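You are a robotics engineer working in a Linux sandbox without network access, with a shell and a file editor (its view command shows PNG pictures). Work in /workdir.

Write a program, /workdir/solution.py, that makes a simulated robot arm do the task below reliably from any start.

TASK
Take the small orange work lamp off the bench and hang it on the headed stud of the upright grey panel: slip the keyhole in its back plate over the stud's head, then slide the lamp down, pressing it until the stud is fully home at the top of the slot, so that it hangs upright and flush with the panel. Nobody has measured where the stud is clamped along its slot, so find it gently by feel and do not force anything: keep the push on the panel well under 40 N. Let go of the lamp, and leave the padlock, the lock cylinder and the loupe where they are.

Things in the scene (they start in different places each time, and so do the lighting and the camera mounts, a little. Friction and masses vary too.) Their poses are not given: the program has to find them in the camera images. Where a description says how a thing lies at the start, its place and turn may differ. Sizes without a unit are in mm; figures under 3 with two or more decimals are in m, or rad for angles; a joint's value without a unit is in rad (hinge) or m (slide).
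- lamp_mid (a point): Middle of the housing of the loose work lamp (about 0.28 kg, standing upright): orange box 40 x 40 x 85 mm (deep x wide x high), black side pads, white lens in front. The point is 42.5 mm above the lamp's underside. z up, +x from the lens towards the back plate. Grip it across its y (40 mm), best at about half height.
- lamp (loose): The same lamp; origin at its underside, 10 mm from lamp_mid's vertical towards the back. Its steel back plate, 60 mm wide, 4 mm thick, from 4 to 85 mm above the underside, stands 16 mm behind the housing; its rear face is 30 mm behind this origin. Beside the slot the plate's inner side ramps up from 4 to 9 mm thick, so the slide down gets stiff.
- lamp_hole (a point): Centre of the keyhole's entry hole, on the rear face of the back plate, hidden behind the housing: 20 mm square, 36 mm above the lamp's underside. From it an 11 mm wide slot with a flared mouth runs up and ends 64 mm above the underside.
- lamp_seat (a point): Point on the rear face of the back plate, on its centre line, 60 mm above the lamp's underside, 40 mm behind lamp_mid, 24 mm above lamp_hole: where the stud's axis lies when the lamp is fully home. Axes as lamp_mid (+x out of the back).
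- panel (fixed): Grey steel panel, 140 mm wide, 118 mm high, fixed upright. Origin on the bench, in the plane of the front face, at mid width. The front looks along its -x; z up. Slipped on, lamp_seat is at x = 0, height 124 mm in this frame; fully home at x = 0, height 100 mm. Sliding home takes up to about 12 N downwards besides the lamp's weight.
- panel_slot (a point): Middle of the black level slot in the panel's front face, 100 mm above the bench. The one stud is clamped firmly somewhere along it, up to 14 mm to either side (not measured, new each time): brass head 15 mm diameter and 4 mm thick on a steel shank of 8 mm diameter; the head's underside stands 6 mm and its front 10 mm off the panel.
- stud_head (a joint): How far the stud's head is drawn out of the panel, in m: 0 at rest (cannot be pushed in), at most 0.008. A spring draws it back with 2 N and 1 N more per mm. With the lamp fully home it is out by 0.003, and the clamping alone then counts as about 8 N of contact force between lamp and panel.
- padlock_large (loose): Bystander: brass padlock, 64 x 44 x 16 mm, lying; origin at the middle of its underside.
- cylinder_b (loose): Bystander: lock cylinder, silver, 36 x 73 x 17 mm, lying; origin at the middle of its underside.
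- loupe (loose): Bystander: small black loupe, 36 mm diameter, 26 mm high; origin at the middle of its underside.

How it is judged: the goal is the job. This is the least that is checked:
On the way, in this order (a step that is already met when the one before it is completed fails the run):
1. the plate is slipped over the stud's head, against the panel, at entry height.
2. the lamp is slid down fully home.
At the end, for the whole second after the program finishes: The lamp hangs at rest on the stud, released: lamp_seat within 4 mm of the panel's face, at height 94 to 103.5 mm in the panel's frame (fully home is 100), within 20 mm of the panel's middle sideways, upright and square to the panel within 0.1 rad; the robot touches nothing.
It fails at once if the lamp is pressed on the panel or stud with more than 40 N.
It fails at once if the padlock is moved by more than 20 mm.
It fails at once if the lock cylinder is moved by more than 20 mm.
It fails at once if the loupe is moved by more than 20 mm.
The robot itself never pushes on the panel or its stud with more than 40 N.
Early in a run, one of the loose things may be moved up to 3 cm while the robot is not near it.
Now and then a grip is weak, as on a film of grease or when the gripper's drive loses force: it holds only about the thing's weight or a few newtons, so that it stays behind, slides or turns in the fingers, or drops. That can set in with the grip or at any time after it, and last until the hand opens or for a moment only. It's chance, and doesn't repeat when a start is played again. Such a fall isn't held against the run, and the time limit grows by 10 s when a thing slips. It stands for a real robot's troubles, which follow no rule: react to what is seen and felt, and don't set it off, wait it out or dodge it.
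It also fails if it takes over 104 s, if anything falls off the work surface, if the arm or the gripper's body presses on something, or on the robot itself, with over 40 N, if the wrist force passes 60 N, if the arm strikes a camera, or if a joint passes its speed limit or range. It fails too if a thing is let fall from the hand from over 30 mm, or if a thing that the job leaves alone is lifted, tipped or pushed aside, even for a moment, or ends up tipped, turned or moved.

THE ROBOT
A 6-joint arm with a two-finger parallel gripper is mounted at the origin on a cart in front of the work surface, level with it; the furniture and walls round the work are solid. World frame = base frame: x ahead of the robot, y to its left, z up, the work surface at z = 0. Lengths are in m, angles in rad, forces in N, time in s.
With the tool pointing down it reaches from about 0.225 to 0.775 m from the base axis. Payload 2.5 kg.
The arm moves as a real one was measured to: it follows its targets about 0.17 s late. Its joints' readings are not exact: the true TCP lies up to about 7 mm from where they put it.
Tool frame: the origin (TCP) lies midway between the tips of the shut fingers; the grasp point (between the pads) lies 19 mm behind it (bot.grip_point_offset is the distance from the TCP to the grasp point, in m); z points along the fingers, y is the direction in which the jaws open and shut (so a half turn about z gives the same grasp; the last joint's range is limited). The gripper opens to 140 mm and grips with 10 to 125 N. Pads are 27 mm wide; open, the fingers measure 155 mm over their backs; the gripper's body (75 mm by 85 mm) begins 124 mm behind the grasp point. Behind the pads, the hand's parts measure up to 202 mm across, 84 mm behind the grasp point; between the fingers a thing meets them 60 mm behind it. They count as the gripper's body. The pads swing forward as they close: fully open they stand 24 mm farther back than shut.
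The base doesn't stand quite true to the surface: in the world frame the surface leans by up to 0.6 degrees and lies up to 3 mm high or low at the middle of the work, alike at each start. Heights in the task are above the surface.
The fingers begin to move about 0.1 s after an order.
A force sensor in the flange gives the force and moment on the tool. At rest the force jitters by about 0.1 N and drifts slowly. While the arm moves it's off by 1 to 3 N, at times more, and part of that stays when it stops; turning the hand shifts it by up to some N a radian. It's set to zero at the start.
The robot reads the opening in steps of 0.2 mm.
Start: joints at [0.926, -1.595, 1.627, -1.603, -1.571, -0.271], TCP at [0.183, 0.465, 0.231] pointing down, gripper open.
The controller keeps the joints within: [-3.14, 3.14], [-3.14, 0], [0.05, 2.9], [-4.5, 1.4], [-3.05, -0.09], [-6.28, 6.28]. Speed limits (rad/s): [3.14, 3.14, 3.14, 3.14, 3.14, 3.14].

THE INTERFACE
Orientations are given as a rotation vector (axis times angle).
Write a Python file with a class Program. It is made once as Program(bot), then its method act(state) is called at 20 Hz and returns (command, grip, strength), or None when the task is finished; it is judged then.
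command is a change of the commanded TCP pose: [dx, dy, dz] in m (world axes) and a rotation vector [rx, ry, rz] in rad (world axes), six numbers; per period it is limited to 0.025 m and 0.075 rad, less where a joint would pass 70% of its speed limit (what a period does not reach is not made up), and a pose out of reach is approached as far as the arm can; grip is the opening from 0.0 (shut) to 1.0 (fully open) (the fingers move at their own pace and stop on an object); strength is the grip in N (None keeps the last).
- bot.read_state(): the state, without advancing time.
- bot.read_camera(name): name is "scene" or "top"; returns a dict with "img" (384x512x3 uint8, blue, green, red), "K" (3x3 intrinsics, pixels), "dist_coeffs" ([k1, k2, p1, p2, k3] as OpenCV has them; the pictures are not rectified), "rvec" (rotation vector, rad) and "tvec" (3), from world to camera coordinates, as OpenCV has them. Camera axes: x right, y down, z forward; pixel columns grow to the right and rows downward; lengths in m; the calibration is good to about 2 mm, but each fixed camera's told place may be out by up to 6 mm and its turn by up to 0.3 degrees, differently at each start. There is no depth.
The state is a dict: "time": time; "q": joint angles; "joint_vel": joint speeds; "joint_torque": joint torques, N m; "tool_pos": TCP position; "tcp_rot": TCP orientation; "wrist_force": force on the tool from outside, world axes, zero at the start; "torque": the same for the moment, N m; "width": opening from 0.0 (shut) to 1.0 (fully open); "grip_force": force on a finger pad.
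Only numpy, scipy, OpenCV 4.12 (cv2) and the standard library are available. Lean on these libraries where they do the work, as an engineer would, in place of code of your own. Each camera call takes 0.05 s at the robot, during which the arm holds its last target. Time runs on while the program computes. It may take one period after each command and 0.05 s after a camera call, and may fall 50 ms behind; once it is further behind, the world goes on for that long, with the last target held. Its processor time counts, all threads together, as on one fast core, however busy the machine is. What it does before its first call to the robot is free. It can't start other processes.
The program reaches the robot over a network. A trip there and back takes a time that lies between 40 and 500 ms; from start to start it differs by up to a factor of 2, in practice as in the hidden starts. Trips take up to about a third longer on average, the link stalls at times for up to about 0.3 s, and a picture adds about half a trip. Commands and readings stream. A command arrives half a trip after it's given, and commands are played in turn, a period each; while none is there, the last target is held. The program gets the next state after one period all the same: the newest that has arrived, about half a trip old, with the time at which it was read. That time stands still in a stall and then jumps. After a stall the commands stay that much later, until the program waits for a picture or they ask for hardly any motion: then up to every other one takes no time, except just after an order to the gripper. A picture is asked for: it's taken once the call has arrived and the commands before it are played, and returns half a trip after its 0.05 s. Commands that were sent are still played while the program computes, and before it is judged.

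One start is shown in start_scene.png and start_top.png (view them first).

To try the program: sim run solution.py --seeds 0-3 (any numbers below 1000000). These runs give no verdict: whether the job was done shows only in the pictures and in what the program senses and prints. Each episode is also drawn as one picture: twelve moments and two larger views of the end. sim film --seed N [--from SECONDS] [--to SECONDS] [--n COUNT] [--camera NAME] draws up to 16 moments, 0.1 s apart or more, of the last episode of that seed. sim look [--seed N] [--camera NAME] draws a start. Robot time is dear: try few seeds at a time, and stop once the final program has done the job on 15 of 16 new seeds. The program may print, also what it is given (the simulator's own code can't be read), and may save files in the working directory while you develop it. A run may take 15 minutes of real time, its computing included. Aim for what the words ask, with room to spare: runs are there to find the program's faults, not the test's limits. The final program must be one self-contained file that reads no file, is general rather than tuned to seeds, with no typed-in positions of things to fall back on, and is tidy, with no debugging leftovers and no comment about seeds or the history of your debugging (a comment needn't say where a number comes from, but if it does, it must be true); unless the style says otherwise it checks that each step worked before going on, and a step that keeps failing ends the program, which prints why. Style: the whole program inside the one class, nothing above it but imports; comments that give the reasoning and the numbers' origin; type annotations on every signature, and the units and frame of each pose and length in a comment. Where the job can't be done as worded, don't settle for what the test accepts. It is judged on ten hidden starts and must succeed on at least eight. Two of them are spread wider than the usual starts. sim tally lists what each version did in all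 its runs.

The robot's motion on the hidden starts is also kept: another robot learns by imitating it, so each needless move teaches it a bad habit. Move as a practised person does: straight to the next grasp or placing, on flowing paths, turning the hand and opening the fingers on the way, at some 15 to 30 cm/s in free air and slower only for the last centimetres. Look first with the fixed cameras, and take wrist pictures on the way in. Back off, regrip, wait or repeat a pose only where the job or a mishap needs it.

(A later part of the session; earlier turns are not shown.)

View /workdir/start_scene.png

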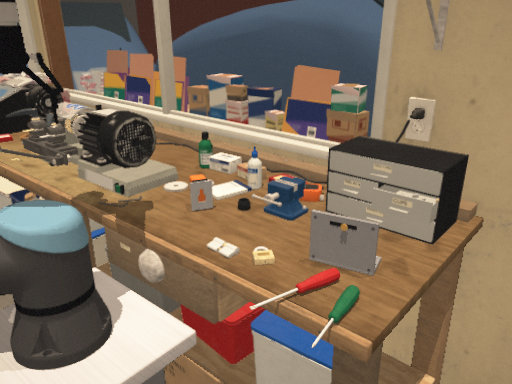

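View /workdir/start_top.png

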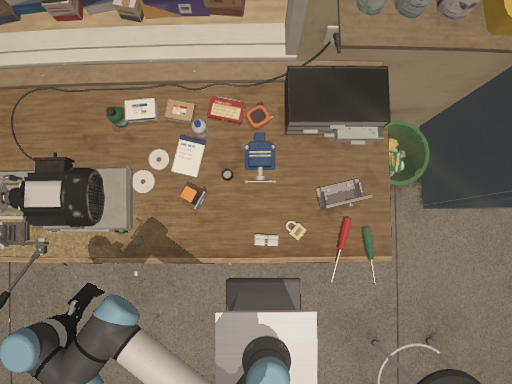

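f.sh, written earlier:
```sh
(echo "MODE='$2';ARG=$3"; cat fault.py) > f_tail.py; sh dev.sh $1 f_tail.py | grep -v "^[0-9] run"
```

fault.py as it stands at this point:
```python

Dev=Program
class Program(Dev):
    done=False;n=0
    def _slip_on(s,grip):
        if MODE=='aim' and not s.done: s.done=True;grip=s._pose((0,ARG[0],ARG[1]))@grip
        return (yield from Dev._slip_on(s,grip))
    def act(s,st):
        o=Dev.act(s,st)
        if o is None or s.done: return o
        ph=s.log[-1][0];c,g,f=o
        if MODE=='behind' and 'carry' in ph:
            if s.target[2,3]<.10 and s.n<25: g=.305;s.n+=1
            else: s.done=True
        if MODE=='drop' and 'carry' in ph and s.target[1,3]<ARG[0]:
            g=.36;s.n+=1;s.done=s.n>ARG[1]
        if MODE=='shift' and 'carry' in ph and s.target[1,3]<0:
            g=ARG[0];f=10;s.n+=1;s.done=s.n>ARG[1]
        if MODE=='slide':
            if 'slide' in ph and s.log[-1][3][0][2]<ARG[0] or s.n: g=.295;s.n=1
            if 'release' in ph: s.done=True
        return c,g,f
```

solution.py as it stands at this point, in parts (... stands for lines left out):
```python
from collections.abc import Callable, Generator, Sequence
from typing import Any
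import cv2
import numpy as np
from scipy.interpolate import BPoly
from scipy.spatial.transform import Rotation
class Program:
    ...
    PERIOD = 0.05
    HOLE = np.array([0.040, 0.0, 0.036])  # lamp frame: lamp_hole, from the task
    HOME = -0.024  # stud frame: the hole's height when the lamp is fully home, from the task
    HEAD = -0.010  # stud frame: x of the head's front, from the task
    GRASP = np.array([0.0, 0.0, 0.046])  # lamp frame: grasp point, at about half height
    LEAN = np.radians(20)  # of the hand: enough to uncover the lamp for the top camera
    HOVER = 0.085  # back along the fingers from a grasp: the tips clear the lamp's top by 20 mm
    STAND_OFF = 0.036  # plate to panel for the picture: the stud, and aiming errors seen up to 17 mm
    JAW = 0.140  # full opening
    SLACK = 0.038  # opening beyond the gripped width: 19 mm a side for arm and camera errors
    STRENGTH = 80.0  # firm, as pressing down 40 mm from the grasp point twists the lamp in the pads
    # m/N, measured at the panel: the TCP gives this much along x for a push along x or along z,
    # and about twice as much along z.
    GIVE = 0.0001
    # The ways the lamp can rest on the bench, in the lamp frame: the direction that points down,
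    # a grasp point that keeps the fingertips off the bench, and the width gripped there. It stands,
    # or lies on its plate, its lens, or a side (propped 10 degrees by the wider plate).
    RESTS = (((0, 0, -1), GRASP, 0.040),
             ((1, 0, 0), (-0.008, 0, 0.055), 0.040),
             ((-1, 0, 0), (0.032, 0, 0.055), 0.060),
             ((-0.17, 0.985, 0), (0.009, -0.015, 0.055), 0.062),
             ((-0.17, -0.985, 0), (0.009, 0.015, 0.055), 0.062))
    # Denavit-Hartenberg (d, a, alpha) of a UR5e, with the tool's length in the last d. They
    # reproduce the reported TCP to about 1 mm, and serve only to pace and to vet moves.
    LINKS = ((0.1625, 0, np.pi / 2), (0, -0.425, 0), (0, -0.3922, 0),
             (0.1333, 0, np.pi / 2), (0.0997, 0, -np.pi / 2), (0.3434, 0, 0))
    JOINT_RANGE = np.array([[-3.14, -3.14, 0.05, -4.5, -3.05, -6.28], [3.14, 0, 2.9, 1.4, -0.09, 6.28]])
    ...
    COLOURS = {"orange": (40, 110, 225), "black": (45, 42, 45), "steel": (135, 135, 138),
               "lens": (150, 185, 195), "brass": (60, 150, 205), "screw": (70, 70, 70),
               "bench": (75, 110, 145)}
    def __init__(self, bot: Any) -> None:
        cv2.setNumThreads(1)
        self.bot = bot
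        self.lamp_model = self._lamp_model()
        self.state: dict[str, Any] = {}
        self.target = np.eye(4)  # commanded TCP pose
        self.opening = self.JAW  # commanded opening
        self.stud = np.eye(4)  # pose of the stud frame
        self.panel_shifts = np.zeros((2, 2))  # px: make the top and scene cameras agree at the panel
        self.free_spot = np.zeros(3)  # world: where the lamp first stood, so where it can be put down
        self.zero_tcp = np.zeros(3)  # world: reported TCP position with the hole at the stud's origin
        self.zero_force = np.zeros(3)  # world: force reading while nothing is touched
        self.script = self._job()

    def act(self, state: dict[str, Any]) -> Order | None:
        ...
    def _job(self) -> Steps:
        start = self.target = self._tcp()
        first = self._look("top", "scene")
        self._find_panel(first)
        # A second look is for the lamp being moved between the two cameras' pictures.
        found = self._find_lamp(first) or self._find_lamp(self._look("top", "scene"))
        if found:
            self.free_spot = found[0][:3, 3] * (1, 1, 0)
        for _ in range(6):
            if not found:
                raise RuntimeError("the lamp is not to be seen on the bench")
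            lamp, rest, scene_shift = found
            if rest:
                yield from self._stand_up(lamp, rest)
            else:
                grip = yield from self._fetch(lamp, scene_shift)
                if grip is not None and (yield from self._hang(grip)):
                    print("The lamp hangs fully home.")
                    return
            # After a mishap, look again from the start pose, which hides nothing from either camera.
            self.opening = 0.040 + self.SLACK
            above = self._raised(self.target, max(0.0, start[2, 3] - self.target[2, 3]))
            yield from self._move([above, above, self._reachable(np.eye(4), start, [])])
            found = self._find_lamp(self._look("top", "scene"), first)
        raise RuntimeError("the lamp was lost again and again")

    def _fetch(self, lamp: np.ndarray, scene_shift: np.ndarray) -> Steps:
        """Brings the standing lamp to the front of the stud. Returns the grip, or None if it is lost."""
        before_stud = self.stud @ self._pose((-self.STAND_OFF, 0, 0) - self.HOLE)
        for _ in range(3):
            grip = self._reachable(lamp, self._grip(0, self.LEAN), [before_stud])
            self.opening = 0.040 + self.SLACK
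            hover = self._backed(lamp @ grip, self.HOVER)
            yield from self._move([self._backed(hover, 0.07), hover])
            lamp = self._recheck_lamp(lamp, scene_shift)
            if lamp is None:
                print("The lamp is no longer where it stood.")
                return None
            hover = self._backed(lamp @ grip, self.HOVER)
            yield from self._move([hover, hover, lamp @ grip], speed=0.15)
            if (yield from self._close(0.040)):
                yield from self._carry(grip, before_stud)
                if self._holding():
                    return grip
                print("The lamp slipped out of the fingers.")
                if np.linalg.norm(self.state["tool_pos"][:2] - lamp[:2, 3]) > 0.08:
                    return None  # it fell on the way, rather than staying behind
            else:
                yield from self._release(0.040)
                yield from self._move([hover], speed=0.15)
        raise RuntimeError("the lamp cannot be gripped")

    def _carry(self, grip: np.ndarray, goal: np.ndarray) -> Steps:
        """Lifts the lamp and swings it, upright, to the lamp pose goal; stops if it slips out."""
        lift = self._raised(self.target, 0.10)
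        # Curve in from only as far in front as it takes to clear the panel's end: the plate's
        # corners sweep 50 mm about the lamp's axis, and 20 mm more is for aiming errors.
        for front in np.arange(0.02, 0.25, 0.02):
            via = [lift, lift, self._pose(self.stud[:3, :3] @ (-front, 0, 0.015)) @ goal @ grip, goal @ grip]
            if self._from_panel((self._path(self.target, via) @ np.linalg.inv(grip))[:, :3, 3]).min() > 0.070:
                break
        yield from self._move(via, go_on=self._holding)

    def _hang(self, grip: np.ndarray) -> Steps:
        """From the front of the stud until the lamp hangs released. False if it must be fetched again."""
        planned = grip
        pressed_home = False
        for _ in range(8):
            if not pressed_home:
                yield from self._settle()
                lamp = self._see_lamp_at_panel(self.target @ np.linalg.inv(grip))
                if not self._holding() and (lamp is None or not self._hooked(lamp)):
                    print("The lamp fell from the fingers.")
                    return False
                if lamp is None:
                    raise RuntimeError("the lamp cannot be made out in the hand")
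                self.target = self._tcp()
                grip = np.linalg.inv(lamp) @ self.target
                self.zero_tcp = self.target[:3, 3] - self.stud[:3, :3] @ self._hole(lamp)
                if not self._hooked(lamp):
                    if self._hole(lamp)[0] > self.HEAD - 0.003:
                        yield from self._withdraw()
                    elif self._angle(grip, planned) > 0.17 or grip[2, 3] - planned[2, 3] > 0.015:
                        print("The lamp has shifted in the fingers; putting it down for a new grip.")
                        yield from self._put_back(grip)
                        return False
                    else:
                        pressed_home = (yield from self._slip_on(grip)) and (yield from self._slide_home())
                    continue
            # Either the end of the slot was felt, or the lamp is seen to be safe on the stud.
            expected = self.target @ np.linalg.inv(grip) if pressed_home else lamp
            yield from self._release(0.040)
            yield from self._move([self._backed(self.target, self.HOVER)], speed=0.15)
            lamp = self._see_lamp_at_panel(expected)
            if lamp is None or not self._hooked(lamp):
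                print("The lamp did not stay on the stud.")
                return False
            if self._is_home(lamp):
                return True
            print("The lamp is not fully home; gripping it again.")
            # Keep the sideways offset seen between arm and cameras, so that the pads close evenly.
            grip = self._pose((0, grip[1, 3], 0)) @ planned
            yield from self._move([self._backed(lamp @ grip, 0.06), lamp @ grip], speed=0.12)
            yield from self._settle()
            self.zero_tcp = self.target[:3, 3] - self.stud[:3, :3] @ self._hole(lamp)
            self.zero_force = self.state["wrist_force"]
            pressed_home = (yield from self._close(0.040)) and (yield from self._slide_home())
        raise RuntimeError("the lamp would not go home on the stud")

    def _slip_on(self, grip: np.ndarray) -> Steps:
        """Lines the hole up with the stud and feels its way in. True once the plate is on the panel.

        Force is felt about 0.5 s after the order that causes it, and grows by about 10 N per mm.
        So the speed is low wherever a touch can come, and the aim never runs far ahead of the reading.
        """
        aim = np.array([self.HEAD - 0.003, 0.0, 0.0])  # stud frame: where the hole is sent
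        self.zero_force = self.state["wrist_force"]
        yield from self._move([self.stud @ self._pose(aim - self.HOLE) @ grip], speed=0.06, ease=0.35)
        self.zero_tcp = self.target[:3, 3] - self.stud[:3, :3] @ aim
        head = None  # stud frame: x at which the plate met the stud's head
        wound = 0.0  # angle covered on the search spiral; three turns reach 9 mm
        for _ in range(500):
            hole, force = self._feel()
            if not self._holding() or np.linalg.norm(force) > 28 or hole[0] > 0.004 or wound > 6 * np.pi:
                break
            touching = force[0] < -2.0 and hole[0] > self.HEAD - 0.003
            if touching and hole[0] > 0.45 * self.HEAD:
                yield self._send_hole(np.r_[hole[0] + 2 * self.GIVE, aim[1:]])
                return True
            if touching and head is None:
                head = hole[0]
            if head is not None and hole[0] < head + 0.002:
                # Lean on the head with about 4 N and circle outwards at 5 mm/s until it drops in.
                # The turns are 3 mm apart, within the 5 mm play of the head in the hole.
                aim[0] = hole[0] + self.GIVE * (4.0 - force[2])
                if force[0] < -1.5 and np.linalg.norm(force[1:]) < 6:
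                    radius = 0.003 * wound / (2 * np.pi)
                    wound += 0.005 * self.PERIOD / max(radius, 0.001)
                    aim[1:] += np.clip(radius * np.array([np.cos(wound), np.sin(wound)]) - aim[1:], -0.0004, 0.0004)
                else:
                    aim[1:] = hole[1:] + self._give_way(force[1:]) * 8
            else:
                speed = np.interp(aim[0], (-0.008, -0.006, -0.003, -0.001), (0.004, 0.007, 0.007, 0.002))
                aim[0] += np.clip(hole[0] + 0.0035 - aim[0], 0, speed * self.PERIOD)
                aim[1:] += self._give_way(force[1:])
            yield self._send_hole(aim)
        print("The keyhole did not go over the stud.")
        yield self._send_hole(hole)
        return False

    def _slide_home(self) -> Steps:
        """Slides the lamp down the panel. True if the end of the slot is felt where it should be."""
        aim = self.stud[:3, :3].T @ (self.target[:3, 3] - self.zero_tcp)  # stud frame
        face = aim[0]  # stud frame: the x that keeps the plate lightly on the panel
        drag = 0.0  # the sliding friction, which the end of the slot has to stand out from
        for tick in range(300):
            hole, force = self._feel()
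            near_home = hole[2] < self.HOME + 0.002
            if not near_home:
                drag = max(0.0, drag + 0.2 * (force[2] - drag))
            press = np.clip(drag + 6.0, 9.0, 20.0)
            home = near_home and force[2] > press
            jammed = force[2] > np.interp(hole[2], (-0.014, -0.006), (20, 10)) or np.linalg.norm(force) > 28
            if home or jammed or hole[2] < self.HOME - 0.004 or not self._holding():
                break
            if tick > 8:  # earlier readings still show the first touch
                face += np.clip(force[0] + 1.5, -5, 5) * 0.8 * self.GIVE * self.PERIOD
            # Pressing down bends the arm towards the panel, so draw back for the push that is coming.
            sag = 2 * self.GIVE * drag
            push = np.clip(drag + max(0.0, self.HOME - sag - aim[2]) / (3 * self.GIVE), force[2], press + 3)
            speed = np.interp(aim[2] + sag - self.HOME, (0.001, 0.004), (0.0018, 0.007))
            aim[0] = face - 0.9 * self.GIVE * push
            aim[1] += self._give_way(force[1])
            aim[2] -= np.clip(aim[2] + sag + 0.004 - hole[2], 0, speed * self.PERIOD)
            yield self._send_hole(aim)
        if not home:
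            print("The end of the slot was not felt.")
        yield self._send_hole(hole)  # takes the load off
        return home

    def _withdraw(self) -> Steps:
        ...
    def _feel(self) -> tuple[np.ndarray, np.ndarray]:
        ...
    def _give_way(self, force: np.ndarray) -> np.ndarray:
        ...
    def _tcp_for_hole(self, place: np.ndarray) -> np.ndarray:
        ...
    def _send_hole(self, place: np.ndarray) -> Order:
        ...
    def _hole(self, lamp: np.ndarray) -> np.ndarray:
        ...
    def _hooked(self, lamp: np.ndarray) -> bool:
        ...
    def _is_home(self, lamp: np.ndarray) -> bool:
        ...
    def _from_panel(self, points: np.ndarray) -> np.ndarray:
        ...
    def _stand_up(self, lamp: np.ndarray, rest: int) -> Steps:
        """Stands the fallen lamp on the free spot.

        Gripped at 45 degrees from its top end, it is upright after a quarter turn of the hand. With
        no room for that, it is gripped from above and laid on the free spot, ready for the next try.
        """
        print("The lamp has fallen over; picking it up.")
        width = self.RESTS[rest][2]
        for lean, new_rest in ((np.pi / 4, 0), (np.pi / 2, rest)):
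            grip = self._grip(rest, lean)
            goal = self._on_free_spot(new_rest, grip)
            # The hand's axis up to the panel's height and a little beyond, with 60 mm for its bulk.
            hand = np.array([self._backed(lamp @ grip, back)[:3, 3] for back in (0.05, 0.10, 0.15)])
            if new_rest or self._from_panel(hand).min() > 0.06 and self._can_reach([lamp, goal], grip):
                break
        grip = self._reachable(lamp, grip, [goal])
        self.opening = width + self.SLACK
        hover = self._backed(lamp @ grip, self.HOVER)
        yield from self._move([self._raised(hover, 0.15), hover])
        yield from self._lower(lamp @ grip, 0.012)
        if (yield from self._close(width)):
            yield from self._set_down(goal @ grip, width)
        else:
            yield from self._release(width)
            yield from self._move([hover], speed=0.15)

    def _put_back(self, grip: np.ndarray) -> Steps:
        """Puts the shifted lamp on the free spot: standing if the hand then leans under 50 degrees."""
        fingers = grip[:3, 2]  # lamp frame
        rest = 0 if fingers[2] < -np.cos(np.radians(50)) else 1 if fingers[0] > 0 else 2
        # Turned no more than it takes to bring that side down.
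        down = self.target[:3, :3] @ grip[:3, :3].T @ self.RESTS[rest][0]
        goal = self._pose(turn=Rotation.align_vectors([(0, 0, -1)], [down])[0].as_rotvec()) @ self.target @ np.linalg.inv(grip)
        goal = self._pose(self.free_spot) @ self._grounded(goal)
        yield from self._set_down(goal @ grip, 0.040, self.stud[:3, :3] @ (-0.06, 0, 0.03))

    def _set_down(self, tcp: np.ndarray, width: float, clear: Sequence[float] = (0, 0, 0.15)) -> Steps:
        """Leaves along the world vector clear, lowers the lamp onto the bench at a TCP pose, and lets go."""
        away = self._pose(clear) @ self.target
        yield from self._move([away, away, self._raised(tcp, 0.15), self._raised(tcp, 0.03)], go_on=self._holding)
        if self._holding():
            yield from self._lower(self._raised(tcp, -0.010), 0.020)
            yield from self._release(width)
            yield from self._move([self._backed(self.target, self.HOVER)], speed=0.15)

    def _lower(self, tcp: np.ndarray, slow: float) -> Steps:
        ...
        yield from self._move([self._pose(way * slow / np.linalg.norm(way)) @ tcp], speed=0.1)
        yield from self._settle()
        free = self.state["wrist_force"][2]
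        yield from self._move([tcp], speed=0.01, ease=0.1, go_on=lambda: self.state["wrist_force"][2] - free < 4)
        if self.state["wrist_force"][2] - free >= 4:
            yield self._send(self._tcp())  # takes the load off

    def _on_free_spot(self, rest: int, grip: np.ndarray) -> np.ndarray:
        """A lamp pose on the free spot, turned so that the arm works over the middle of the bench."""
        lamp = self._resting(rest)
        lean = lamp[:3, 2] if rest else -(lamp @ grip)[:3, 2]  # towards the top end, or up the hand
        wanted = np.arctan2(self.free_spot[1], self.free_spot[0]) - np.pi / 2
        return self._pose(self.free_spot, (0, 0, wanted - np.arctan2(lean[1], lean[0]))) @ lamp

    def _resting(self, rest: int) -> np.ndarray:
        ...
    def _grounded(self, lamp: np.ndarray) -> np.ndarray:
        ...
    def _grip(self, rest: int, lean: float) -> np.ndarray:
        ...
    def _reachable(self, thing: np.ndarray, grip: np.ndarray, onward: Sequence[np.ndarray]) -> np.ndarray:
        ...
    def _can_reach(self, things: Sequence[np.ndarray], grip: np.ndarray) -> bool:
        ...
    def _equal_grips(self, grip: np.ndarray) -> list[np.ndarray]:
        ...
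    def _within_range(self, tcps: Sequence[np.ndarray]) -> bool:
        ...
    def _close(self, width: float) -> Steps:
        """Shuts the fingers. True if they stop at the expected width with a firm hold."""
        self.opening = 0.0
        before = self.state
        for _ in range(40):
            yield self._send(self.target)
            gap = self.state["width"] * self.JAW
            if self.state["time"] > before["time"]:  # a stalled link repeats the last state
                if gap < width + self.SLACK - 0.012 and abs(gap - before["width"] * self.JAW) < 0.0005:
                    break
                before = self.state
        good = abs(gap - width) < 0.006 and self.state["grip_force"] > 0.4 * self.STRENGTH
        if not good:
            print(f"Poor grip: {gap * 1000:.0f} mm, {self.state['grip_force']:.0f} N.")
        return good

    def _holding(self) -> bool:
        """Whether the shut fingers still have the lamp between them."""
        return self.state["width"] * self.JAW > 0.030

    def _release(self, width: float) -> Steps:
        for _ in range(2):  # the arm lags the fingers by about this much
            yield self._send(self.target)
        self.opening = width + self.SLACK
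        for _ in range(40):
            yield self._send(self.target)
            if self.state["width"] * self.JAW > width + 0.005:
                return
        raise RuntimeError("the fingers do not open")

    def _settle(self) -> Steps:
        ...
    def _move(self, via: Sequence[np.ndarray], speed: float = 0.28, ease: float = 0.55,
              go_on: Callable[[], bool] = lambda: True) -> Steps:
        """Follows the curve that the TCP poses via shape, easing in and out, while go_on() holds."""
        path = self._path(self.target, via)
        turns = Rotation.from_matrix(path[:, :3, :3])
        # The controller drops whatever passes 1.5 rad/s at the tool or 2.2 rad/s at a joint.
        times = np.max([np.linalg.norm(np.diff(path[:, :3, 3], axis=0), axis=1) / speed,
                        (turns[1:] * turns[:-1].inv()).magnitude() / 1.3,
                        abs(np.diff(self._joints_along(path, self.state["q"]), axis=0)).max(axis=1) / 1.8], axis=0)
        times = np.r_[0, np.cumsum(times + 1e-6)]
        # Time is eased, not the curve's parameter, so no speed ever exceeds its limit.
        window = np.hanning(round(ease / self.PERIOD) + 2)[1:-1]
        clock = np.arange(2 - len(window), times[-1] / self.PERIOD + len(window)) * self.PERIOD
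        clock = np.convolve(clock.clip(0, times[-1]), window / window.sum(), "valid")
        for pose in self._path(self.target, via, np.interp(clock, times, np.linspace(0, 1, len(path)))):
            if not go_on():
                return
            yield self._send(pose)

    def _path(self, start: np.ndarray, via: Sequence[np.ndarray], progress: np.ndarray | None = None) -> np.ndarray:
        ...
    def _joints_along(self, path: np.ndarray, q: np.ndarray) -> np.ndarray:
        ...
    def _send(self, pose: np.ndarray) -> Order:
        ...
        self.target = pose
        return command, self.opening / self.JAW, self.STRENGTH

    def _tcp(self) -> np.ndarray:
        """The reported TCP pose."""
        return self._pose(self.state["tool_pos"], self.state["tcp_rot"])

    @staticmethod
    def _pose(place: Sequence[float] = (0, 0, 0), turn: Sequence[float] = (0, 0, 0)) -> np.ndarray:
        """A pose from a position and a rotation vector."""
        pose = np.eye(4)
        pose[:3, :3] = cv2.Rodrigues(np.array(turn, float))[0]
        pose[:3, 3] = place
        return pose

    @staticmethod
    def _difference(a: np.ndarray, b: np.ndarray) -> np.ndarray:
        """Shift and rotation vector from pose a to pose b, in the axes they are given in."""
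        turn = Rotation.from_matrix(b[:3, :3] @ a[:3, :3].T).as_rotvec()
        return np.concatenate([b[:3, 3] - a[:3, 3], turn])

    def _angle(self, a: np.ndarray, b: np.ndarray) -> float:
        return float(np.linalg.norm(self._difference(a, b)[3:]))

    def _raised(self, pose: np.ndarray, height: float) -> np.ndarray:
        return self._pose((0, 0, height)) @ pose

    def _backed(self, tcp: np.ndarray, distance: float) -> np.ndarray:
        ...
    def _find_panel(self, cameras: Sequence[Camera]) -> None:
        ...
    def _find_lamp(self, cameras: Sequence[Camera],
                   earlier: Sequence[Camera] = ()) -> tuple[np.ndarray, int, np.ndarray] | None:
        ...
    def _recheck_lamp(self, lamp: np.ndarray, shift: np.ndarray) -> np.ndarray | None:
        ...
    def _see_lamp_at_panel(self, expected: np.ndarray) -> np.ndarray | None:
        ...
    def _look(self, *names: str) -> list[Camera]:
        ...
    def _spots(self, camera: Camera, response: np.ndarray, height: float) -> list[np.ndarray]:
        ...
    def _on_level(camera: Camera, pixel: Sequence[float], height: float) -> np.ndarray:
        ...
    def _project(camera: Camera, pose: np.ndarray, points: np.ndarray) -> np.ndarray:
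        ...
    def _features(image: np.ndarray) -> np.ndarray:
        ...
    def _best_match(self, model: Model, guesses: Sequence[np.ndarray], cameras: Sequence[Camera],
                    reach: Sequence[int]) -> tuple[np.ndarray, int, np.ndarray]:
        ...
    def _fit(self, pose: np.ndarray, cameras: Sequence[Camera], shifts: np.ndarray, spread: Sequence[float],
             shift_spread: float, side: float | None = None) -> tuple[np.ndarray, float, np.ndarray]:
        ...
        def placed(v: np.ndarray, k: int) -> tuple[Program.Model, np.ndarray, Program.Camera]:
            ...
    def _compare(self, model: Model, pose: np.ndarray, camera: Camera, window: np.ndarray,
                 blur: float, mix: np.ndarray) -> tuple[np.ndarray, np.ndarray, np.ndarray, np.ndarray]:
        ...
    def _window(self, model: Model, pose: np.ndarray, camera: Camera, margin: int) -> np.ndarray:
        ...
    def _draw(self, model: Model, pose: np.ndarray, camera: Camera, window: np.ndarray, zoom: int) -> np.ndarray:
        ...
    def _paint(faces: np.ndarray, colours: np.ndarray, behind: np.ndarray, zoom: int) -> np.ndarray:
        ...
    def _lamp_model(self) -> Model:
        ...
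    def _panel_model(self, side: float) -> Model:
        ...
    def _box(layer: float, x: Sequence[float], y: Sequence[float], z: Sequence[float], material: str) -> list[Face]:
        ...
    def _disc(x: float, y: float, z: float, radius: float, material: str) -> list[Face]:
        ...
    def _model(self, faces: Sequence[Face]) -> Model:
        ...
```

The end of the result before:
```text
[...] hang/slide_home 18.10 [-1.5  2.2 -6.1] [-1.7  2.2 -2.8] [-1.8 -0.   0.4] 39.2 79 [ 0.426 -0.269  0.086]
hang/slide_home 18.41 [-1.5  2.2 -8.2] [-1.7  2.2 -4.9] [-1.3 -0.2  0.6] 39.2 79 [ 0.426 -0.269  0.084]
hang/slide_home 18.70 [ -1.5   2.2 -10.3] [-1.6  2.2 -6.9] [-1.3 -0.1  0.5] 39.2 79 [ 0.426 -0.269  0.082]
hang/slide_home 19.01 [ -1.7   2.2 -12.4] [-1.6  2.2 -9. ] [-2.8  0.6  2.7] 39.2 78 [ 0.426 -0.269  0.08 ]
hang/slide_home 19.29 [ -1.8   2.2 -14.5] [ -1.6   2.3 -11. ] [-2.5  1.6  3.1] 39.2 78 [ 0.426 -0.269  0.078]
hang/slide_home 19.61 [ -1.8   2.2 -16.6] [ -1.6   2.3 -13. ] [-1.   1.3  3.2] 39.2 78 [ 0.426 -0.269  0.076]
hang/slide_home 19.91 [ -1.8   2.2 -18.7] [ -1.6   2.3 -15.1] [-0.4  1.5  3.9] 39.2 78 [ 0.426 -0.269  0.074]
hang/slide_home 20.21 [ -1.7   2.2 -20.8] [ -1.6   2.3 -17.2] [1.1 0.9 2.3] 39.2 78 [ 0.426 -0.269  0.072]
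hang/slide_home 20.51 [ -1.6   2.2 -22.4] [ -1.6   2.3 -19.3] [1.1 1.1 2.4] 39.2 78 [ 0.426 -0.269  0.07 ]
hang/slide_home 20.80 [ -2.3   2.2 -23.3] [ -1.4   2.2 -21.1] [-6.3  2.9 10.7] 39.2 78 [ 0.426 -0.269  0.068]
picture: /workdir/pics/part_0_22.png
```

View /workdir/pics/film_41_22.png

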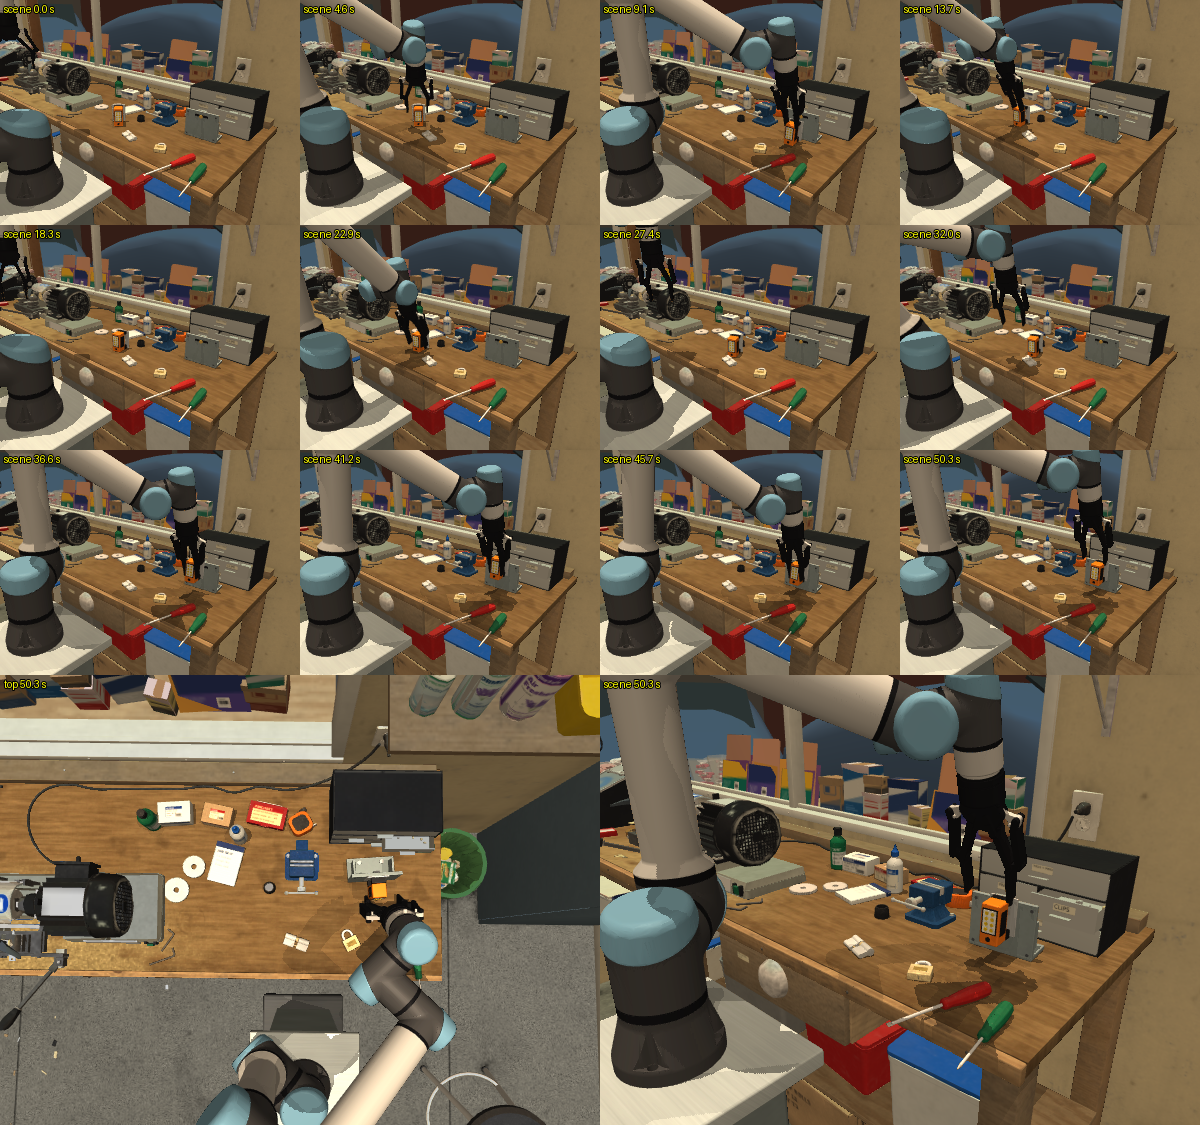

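```bash
cd /workdir; python3 - <<'E'
s=open('solution.py').read()
def rep(a,b):
    global s
    assert s.count(a)==1,a
    s=s.replace(a,b)
a=s.index("    def _fetch(");b=s.index("    def _hang(")
s=s[:a]+'''    def _fetch(self, lamp: np.ndarray, scene_shift: np.ndarray) -> Steps:
        """Brings the standing lamp to the front of the stud. Returns the grip, or None if it is lost."""
        before_stud = self.stud @ self._pose((-self.STAND_OFF, 0, 0) - self.HOLE)
        for _ in range(3):
            grip = self._reachable(lamp, self._grip(0, self.LEAN), [before_stud])
            self.opening = self.WIDTH + self.SLACK
            hover = self._backed(lamp @ grip, self.HOVER)
            yield from self._move([self._backed(hover, min(0.07, self._distance(self.target, hover) / 2)), hover])
            lamp = self._recheck_lamp(lamp, scene_shift)
            if lamp is None:
                print("The lamp is no longer where it stood.")
                return None
            hover = self._backed(lamp @ grip, self.HOVER)
            yield from self._move([hover, hover, lamp @ grip], speed=0.15)
            if (yield from self._close(self.WIDTH)):
                if (yield from self._carry(grip, before_stud)):
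                    return grip
                if self._holding():
                    print("The grip has gone weak; setting the lamp down again.")
                    yield from self._lower(lamp @ grip)
                else:
                    print("The lamp slipped out of the fingers.")
                    if np.linalg.norm(self.state["tool_pos"][:2] - lamp[:2, 3]) > 0.08:
                        return None  # it fell on the way, rather than staying behind
            yield from self._release(self.WIDTH)
        raise RuntimeError("the lamp cannot be gripped")

    def _carry(self, grip: np.ndarray, goal: np.ndarray) -> Steps:
        """Lifts the lamp and swings it, upright, to the lamp pose goal. False if it breaks off.

        It breaks off if the lamp is gone, or if the grip weakens while the lamp is still over its place.
        """
        start, outwards = self.target, -self.stud[:3, 0]
        # Room to keep from the panel: the plate's corners sweep 50 mm about the lamp's axis, and
        # 20 mm more is for aiming errors. A lamp that fell nearer than that is lifted outwards.
        room = min(0.070, self._from_panel((start @ np.linalg.inv(grip))[:3, 3]) - 0.002)
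        lift = self._pose(3 * (0.070 - room) * outwards) @ self._raised(start, 0.12)
        for front in np.arange(0.02, 0.25, 0.02):  # curve in from no farther in front than that takes
            via = [lift, lift, self._pose(front * outwards) @ self._raised(goal @ grip, 0.025), goal @ grip]
            if self._from_panel((self._path(start, via) @ np.linalg.inv(grip))[:, :3, 3]).min() > room:
                break
        return (yield from self._move(
            via, go_on=lambda: self._holding() and (self._firm() or self._distance(start, self.target) > 0.06)))

'''+s[b:]
rep('''            if not go_on():
                return
            yield self._send(pose)
''','''            if not go_on():
                return False
            yield self._send(pose)
        return True
''')
rep('''"""Follows the curve that the TCP poses via shape, easing in and out, while go_on() holds."""''','''"""Follows the curve that the TCP poses via shape, easing in and out. False if go_on() stops it."""''')
rep('''self.state["grip_force"] > 0.4 * self.STRENGTH
        if not good''','''self._firm()
        if not good''')
rep('''    def _release(''','''    def _firm(self) -> bool:
        return self.state["grip_force"] > 0.4 * self.STRENGTH

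    def _release(''')
rep('''    def _angle(''','''    @staticmethod
    def _distance(a: np.ndarray, b: np.ndarray) -> float:
        return float(np.linalg.norm(a[:3, 3] - b[:3, 3]))

    def _angle(''')
a=s.index("    def _set_down(");b=s.index("    def _on_free_spot(")
s=s[:a]+'''    def _set_down(self, tcp: np.ndarray, width: float, clear: Sequence[float]) -> Steps:
        """Leaves along the world vector clear, lowers the lamp onto the bench at a TCP pose, and lets go."""
        away = self._pose(clear) @ self.target
        via = [away, away, self._raised(tcp, 0.15), self._raised(tcp, 0.10), self._raised(tcp, 0.014)]
        if (yield from self._move(via, speed=0.2, go_on=self._holding)):
            yield from self._lower(self._raised(tcp, -0.010))  # the bench's height is known to about 10 mm
            yield from self._release(width)
            yield from self._move([self._backed(self.target, self.HOVER)], speed=0.15)

    def _lower(self, tcp: np.ndarray) -> Steps:
        """Creeps straight to a TCP pose, stopping early on a touch from below."""
        yield from self._settle()
        limit = self.state["wrist_force"][2] + 4
        yield from self._move([tcp], speed=0.01, ease=0.1,
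                              go_on=lambda: self.state["wrist_force"][2] < limit and self._holding())
        if self.state["wrist_force"][2] >= limit:
            yield self._send(self._tcp())  # takes the load off

'''+s[b:]
rep('''        yield from self._lower(lamp @ grip, 0.012)
''','''        yield from self._move([self._backed(lamp @ grip, 0.012)], speed=0.15)
        yield from self._lower(lamp @ grip)
''')
rep("self._set_down(goal @ grip, width)","self._set_down(goal @ grip, width, (0, 0, 0.15))")
rep('''self.stud[:3, :3] @ (-0.06, 0, 0.03))
''','''self.stud[:3, :3] @ (-0.06, 0, 0.05))
        self.put_down = None if rest or not self.opening else goal
''')
rep('''        self.zero_tcp = np.zeros(3)''','''        self.put_down: np.ndarray | None = None  # pose of a lamp just stood there for a new grip
        self.doubt = 0.0  # how far the end of the slot may be from where zero_tcp puts it
        self.zero_tcp = np.zeros(3)''')
rep('''            # After a mishap, look again''','''            if self.put_down is not None:
                found, self.put_down = (self.put_down, 0, scene_shift), None
                continue
            # After a mishap, look again''')
rep('''    JAW = 0.140''','''    WIDTH = 0.040  # of the housing
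    JAW = 0.140''')
s=s.replace("0.040 + self.SLACK","self.WIDTH + self.SLACK").replace("_release(0.040)","_release(self.WIDTH)").replace("_close(0.040)","_close(self.WIDTH)").replace("grip, 0.040, self","grip, self.WIDTH, self").replace("GRASP, 0.040)","GRASP, WIDTH)").replace("0.055), 0.040)","0.055), WIDTH)")
rep('''                yield self._send_hole(np.r_[hole[0] + 2 * self.GIVE, aim[1:]])
''','''                yield self._send_hole(np.r_[hole[0] + 2 * self.GIVE, aim[1:]])
                # A search puts the stud where it was felt, but only within the head's play in the hole.
                self.zero_tcp = self.zero_tcp + self.stud[:3, 1:3] @ aim[1:]
                self.doubt = 0.002 if head is None else 0.004
''')
rep("hole[0] < head + 0.002:","hole[0] < head + 0.0012:")
rep("near_home = hole[2] < self.HOME + 0.002","near_home = hole[2] < self.HOME + self.doubt")
rep("hole[2] < self.HOME - 0.004 or not","hole[2] < self.HOME - self.doubt - 0.002 or not")
rep("np.interp(aim[2] + sag - self.HOME, (0.001, 0.004), (0.0018, 0.007))","np.interp(aim[2] + sag - self.HOME - self.doubt, (-0.001, 0.002), (0.0018, 0.007))")
rep("        self.doubt = 0.0  #","        self.doubt = 0.002  #")
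rep('''                self.target = self._tcp()
''','''                self.target = self._tcp()  # drops any part of an order that the controller cut off
''')
open('solution.py','w').write(s)
s=open('fault.py').read()
s=s.replace("    def act(",'''    def _carry(s,grip,goal):
        if MODE=='tip' and not s.done:
            s.done=True;lamp=s.target@np.linalg.inv(grip)
            l=s._pose((0.02,-.09,.03))@lamp@s._pose(s.GRASP,np.radians(ARG))@s._pose(-s.GRASP)
            yield from s._move([s._raised(s.target,.1),l@grip]);yield from s._settle()
            s.opening=.13
            for _ in range(20): yield s._send(s.target)
            yield from s._move([s._raised(s.target,.1)]);s.opening=0
            for _ in range(20): yield s._send(s.target)
            return False
        return (yield from Dev._carry(s,grip,goal))
    def act(''').replace("        if MODE=='behind'","""        if MODE=='weak' and ('carry' in ph or s.n):
            s.n=1;f=10
            if 'release' in ph:s.done=True
        if MODE=='behind'""").replace("s.target[2,3]<.10 and s.n<25","s.n<22")
open('fault.py','w').write(s)
E
sh f.sh 26 tip "(0,48,0)"; sh f.sh 27 tip "(0,-48,0)"; sh f.sh 28 tip "(48,0,0)";  sh f.sh 29 weak 0; sh f.sh 30 behind 0; sh f.sh 21 aim "(-.003,-.004)"
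```

```text
seed 26: ran (50.72 s, 3.07 s of it while the program computed)
  peaks (forces smoothed over 0.04 s; joint_speed as a share of its limit): {'wrist_N': 42.12, 'joint_speed': 0.57}
  printed:
    panel [0.79 0.66] [ 0.54  -0.284  0.098] [1.5 1.8 0.2 1.1]
    find 0.6 [0.75 0.75] (array([ 0.382,  0.296, -0.001]), 0, array([0.3, 0.4]))
    recheck [0.79] [-1. -1. -4.]
    The lamp slipped out of the fingers.
    find 12.0 [0.48 0.84] (array([0.398, 0.209, 0.04 ]), 1, array([-0.5,  0.7]))
    The lamp has fallen over; picking it up.
    find 29.0 [0.71 0.84] (array([ 0.38 ,  0.298, -0.001]), 0, array([-0.4, -0. ]))
    recheck [0.86] [-0. -1. -3.]
    see 37.6 [0.57 0.66] [-45.1  10.5  -1.9] [ 0.4 -0.4  0.6]
    see 49.1 [0.72 0.77] [  0.8   0.1 -23.6] [ 1.1 -1.7  0.8]
    The lamp hangs fully home.
    log 28428 {'fetch/move': 9.0, 'fetch/close': 1.1, 'fetch/carry/move': 2.1, 'fetch/carry/settle': 0.5, 'fetch/carry': 2.0, 'move': 4.0, 'stand_up/move': 5.3, 'stand_up/lower/settle': 0.3, 'stand_up/lower/move': 1.3, 'stand_up/close': 0.6, 'stand_up/set_down/move': 4.4, 'stand_up/set_down/lower/settle': 0.4, 'stand_up/set_down/lower/move': 2.0, 'stand_up/set_down/lower': 0.1, 'stand_up/set_down/release': 0.5, 'fetch/carry/carry/move': 2.9, 'hang/settle': 0.5, 'hang/slip_on/slip_on/move': 1.8, 'hang/slip_on/slip_on': 3.4, 'hang/slide_home': 4.6, 'hang/release': 0.5, 'hang/move': 1.1}
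    slip_on min [-2.2 -0.9 -0.7] max [0.5 0.4 0.4] end [-0.7 -0.  -0.1]
    slide_home min [-6.6 -1.1  0.1] max [0.1 1.8 9.1] end [ -1.   -0.3 -23.8]
    release min [-7.5 -7.3  0.6] max [-0.5  3.4 44.4] end [ -1.   -0.3 -23.7]
seed 26 drawn, picture: /workdir/pics/film_45_26.png
seed 27: ran (49.74 s, 3.58 s of it while the program computed)
  peaks (forces smoothed over 0.04 s; joint_speed as a share of its limit): {'wrist_N': 42.85, 'joint_speed': 0.57}
  printed:
    panel [0.86 0.57] [ 0.484 -0.201  0.097] [ 2.7  0.8 -1.   0.5]
    find 0.5 [0.76 0.76] (array([0.405, 0.217, 0.   ]), 0, array([-0.3,  0.4]))
    recheck [0.81] [ 12. -25.  -3.]
    The lamp slipped out of the fingers.
    find 12.8 [0.77 0.75] (array([0.379, 0.116, 0.021]), 2, array([-1.2,  0.9]))
    The lamp has fallen over; picking it up.
    find 29.0 [0.85 0.8 ] (array([ 0.409,  0.218, -0.001]), 0, array([-1. ,  0.1]))
    recheck [0.83] [-0. -0. -0.]
    see 37.1 [0.5  0.49] [-32.    7.5  -2. ] [ 0.6  0.2 -0.1]
    see 48.1 [0.63 0.69] [  0.5   0.7 -23.5] [ 2.2 -2.1  0.8]
    The lamp hangs fully home.
    log 20102 {'fetch/move': 9.5, 'fetch/close': 1.2, 'fetch/carry/move': 2.2, 'fetch/carry/settle': 0.4, 'fetch/carry': 2.0, 'move': 4.5, 'stand_up/move': 5.6, 'stand_up/lower/settle': 0.3, 'stand_up/lower/move': 1.3, 'stand_up/close': 0.5, 'stand_up/set_down/move': 4.2, 'stand_up/set_down/lower/settle': 0.4, 'stand_up/set_down/lower/move': 1.1, 'stand_up/set_down/lower': 0.0, 'stand_up/set_down/release': 0.5, 'fetch/carry/carry/move': 2.2, 'hang/settle': 0.4, 'hang/slip_on/slip_on/move': 1.5, 'hang/slip_on/slip_on': 3.0, 'hang/slide_home': 5.0, 'hang/release': 0.4, 'hang/move': 1.1}
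    slip_on min [-2.2 -0.6 -0.4] max [0.6 0.6 0.4] end [-1.5 -0.  -0.1]
    slide_home min [-7.2 -1.2 -0.5] max [1.3 1.2 9.2] end [ -1.3  -0.3 -24.5]
    release min [-4.8 -6.2  2.9] max [-0.9  5.4 44. ] end [ -1.3  -0.2 -24.4]
seed 27 drawn, picture: /workdir/pics/film_46_27.png
seed 28: stopped at 23.14 s: the force at the wrist passed 60 N (23.14 s, 1.96 s of it while the program computed)
  peaks (forces smoothed over 0.04 s; joint_speed as a share of its limit): {'wrist_N': 62.17, 'joint_speed': 0.57}
  printed:
    panel [0.89 0.21] [ 0.456 -0.033  0.096] [-3.6  2.   3.8  3.3]
    find 0.7 [0.83 0.77] (array([ 0.506,  0.275, -0.001]), 0, array([0.9, 0.1]))
    recheck [0.78] [ 0. -0. -5.]
    The lamp slipped out of the fingers.
    find 13.3 [0.69 0.76] (array([ 0.553,  0.206, -0.001]), 0, array([0. , 0.1]))
    recheck [0.77] [-0.  0. 14.]
    see 21.9 [0.63 0.53] [-45.8  -1.9  11.6] [-0.   2.3 -0.1]
seed 28 drawn, picture: /workdir/pics/film_47_28.png
seed 29: ran (23.08 s, 1.18 s of it while the program computed)
  peaks (forces smoothed over 0.04 s; joint_speed as a share of its limit): {'wrist_N': 9.27, 'joint_speed': 0.57}
  printed:
    panel [0.89 0.57] [ 0.489 -0.293  0.1  ] [-1.3  2.8  1.2 -0.9]
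    find 0.6 [0.81 0.81] (array([0.463, 0.234, 0.001]), 0, array([ 2.1, -1.7]))
    recheck [0.81] [0. 0. 3.]
    see 9.8 [0.52 0.53] [-32.4   1.2  -2.3] [ 0.7  0.8 -0. ]
    see 21.5 [0.71 0.75] [  0.1  -0.1 -24.2] [ 1.4 -1.3  0.2]
    The lamp hangs fully home.
    log 29339 {'fetch/move': 4.7, 'fetch/close': 0.5, 'fetch/carry/carry/move': 3.2, 'hang/settle': 0.6, 'hang/slip_on/slip_on/move': 1.6, 'hang/slip_on/slip_on': 3.4, 'hang/slide_home': 5.2, 'hang/release': 0.4, 'hang/move': 1.1}
    slip_on min [-2.  -0.6 -0.5] max [0.4 0.2 0.4] end [-0.6 -0.  -0.1]
    slide_home min [-6.5 -1.2  0.2] max [1.4 1.6 9.5] end [ -0.6  -0.2 -24.8]
    release min [-4.7  1.4  5.9] max [-3.4  2.1 11.6] end [ -0.6  -0.2 -24.7]
seed 29 drawn, picture: /workdir/pics/film_48_29.png
seed 30: ran (19.22 s, 0.82 s of it while the program computed)
  peaks (forces smoothed over 0.04 s; joint_speed as a share of its limit): {'wrist_N': 27.68, 'joint_speed': 0.37}
  printed:
    panel [0.84 0.65] [ 0.499 -0.257  0.099] [ 1.9  2.4  0.9 -0.5]
    find 0.5 [0.84 0.79] (array([ 0.443,  0.109, -0.001]), 0, array([ 0.6, -1.3]))
    recheck [0.84] [ 0.  0. -4.]
    The grip has gone weak; setting the lamp down again.
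    recheck [0.82] [ -4.  -3. -56.]
    The grip has gone weak; setting the lamp down again.
    recheck [0.84] [ -4.  -2. -61.]
    The grip has gone weak; setting the lamp down again.
    Stopped: the lamp cannot be gripped.
    log 25745 {'fetch/move': 9.5, 'fetch/close': 1.6, 'fetch/carry/carry/move': 0.9, 'fetch/lower/settle': 1.5, 'fetch/lower/move': 2.9, 'fetch/lower': 0.1, 'fetch/release': 1.4}
    release min [-7.2 -2.  -1.6] max [ 1.5  0.2 28.6] end [442.4  80.   42. ]
seed 30 drawn, picture: /workdir/pics/film_49_30.png
seed 21: ran (29.44 s, 1.23 s of it while the program computed)
  peaks (forces smoothed over 0.04 s; joint_speed as a share of its limit): {'wrist_N': 22.2, 'joint_speed': 0.31}
  printed:
    panel [0.82 0.58] [ 0.463 -0.27   0.102] [-0.7  0.1  0.4 -1.9]
    find 0.7 [0.85 0.84] (array([0.49 , 0.217, 0.002]), 0, array([-0.4, -2.7]))
    recheck [0.85] [  0.   0. -11.]
    The grip has gone weak; setting the lamp down again.
    recheck [0.82] [  2.   3. -10.]
    see 14.4 [0.47 0.5 ] [-34.    5.3   1.3] [ 0.6 -0.2 -0.6]
    see 27.8 [0.62 0.73] [  0.1  -0.2 -24.3] [ 2.1 -1.5  0.3]
    The lamp hangs fully home.
    log 27027 {'fetch/move': 7.6, 'fetch/close': 1.2, 'fetch/carry/carry/move': 2.7, 'fetch/lower/settle': 0.2, 'fetch/lower/move': 0.7, 'fetch/release': 0.5, 'hang/settle': 0.5, 'hang/slip_on/slip_on/move': 1.8, 'hang/slip_on/slip_on': 6.4, 'hang/slide_home': 3.5, 'hang/release': 0.5, 'hang/move': 1.1}
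    slip_on min [-10.9  -1.1  -0.7] max [0.2 1.4 1.8] end [-1.7  2.3 -1.2]
    slide_home min [-10.2  -0.8  -0.3] max [ 1.3  3.3 13.9] end [ -1.4  -0.1 -20. ]
    release min [-14.2  -2.3   0.6] max [ 1.1  4.6 20.7] end [ -1.4  -0.1 -20. ]
seed 21 drawn, picture: /workdir/pics/film_50_21.png
```

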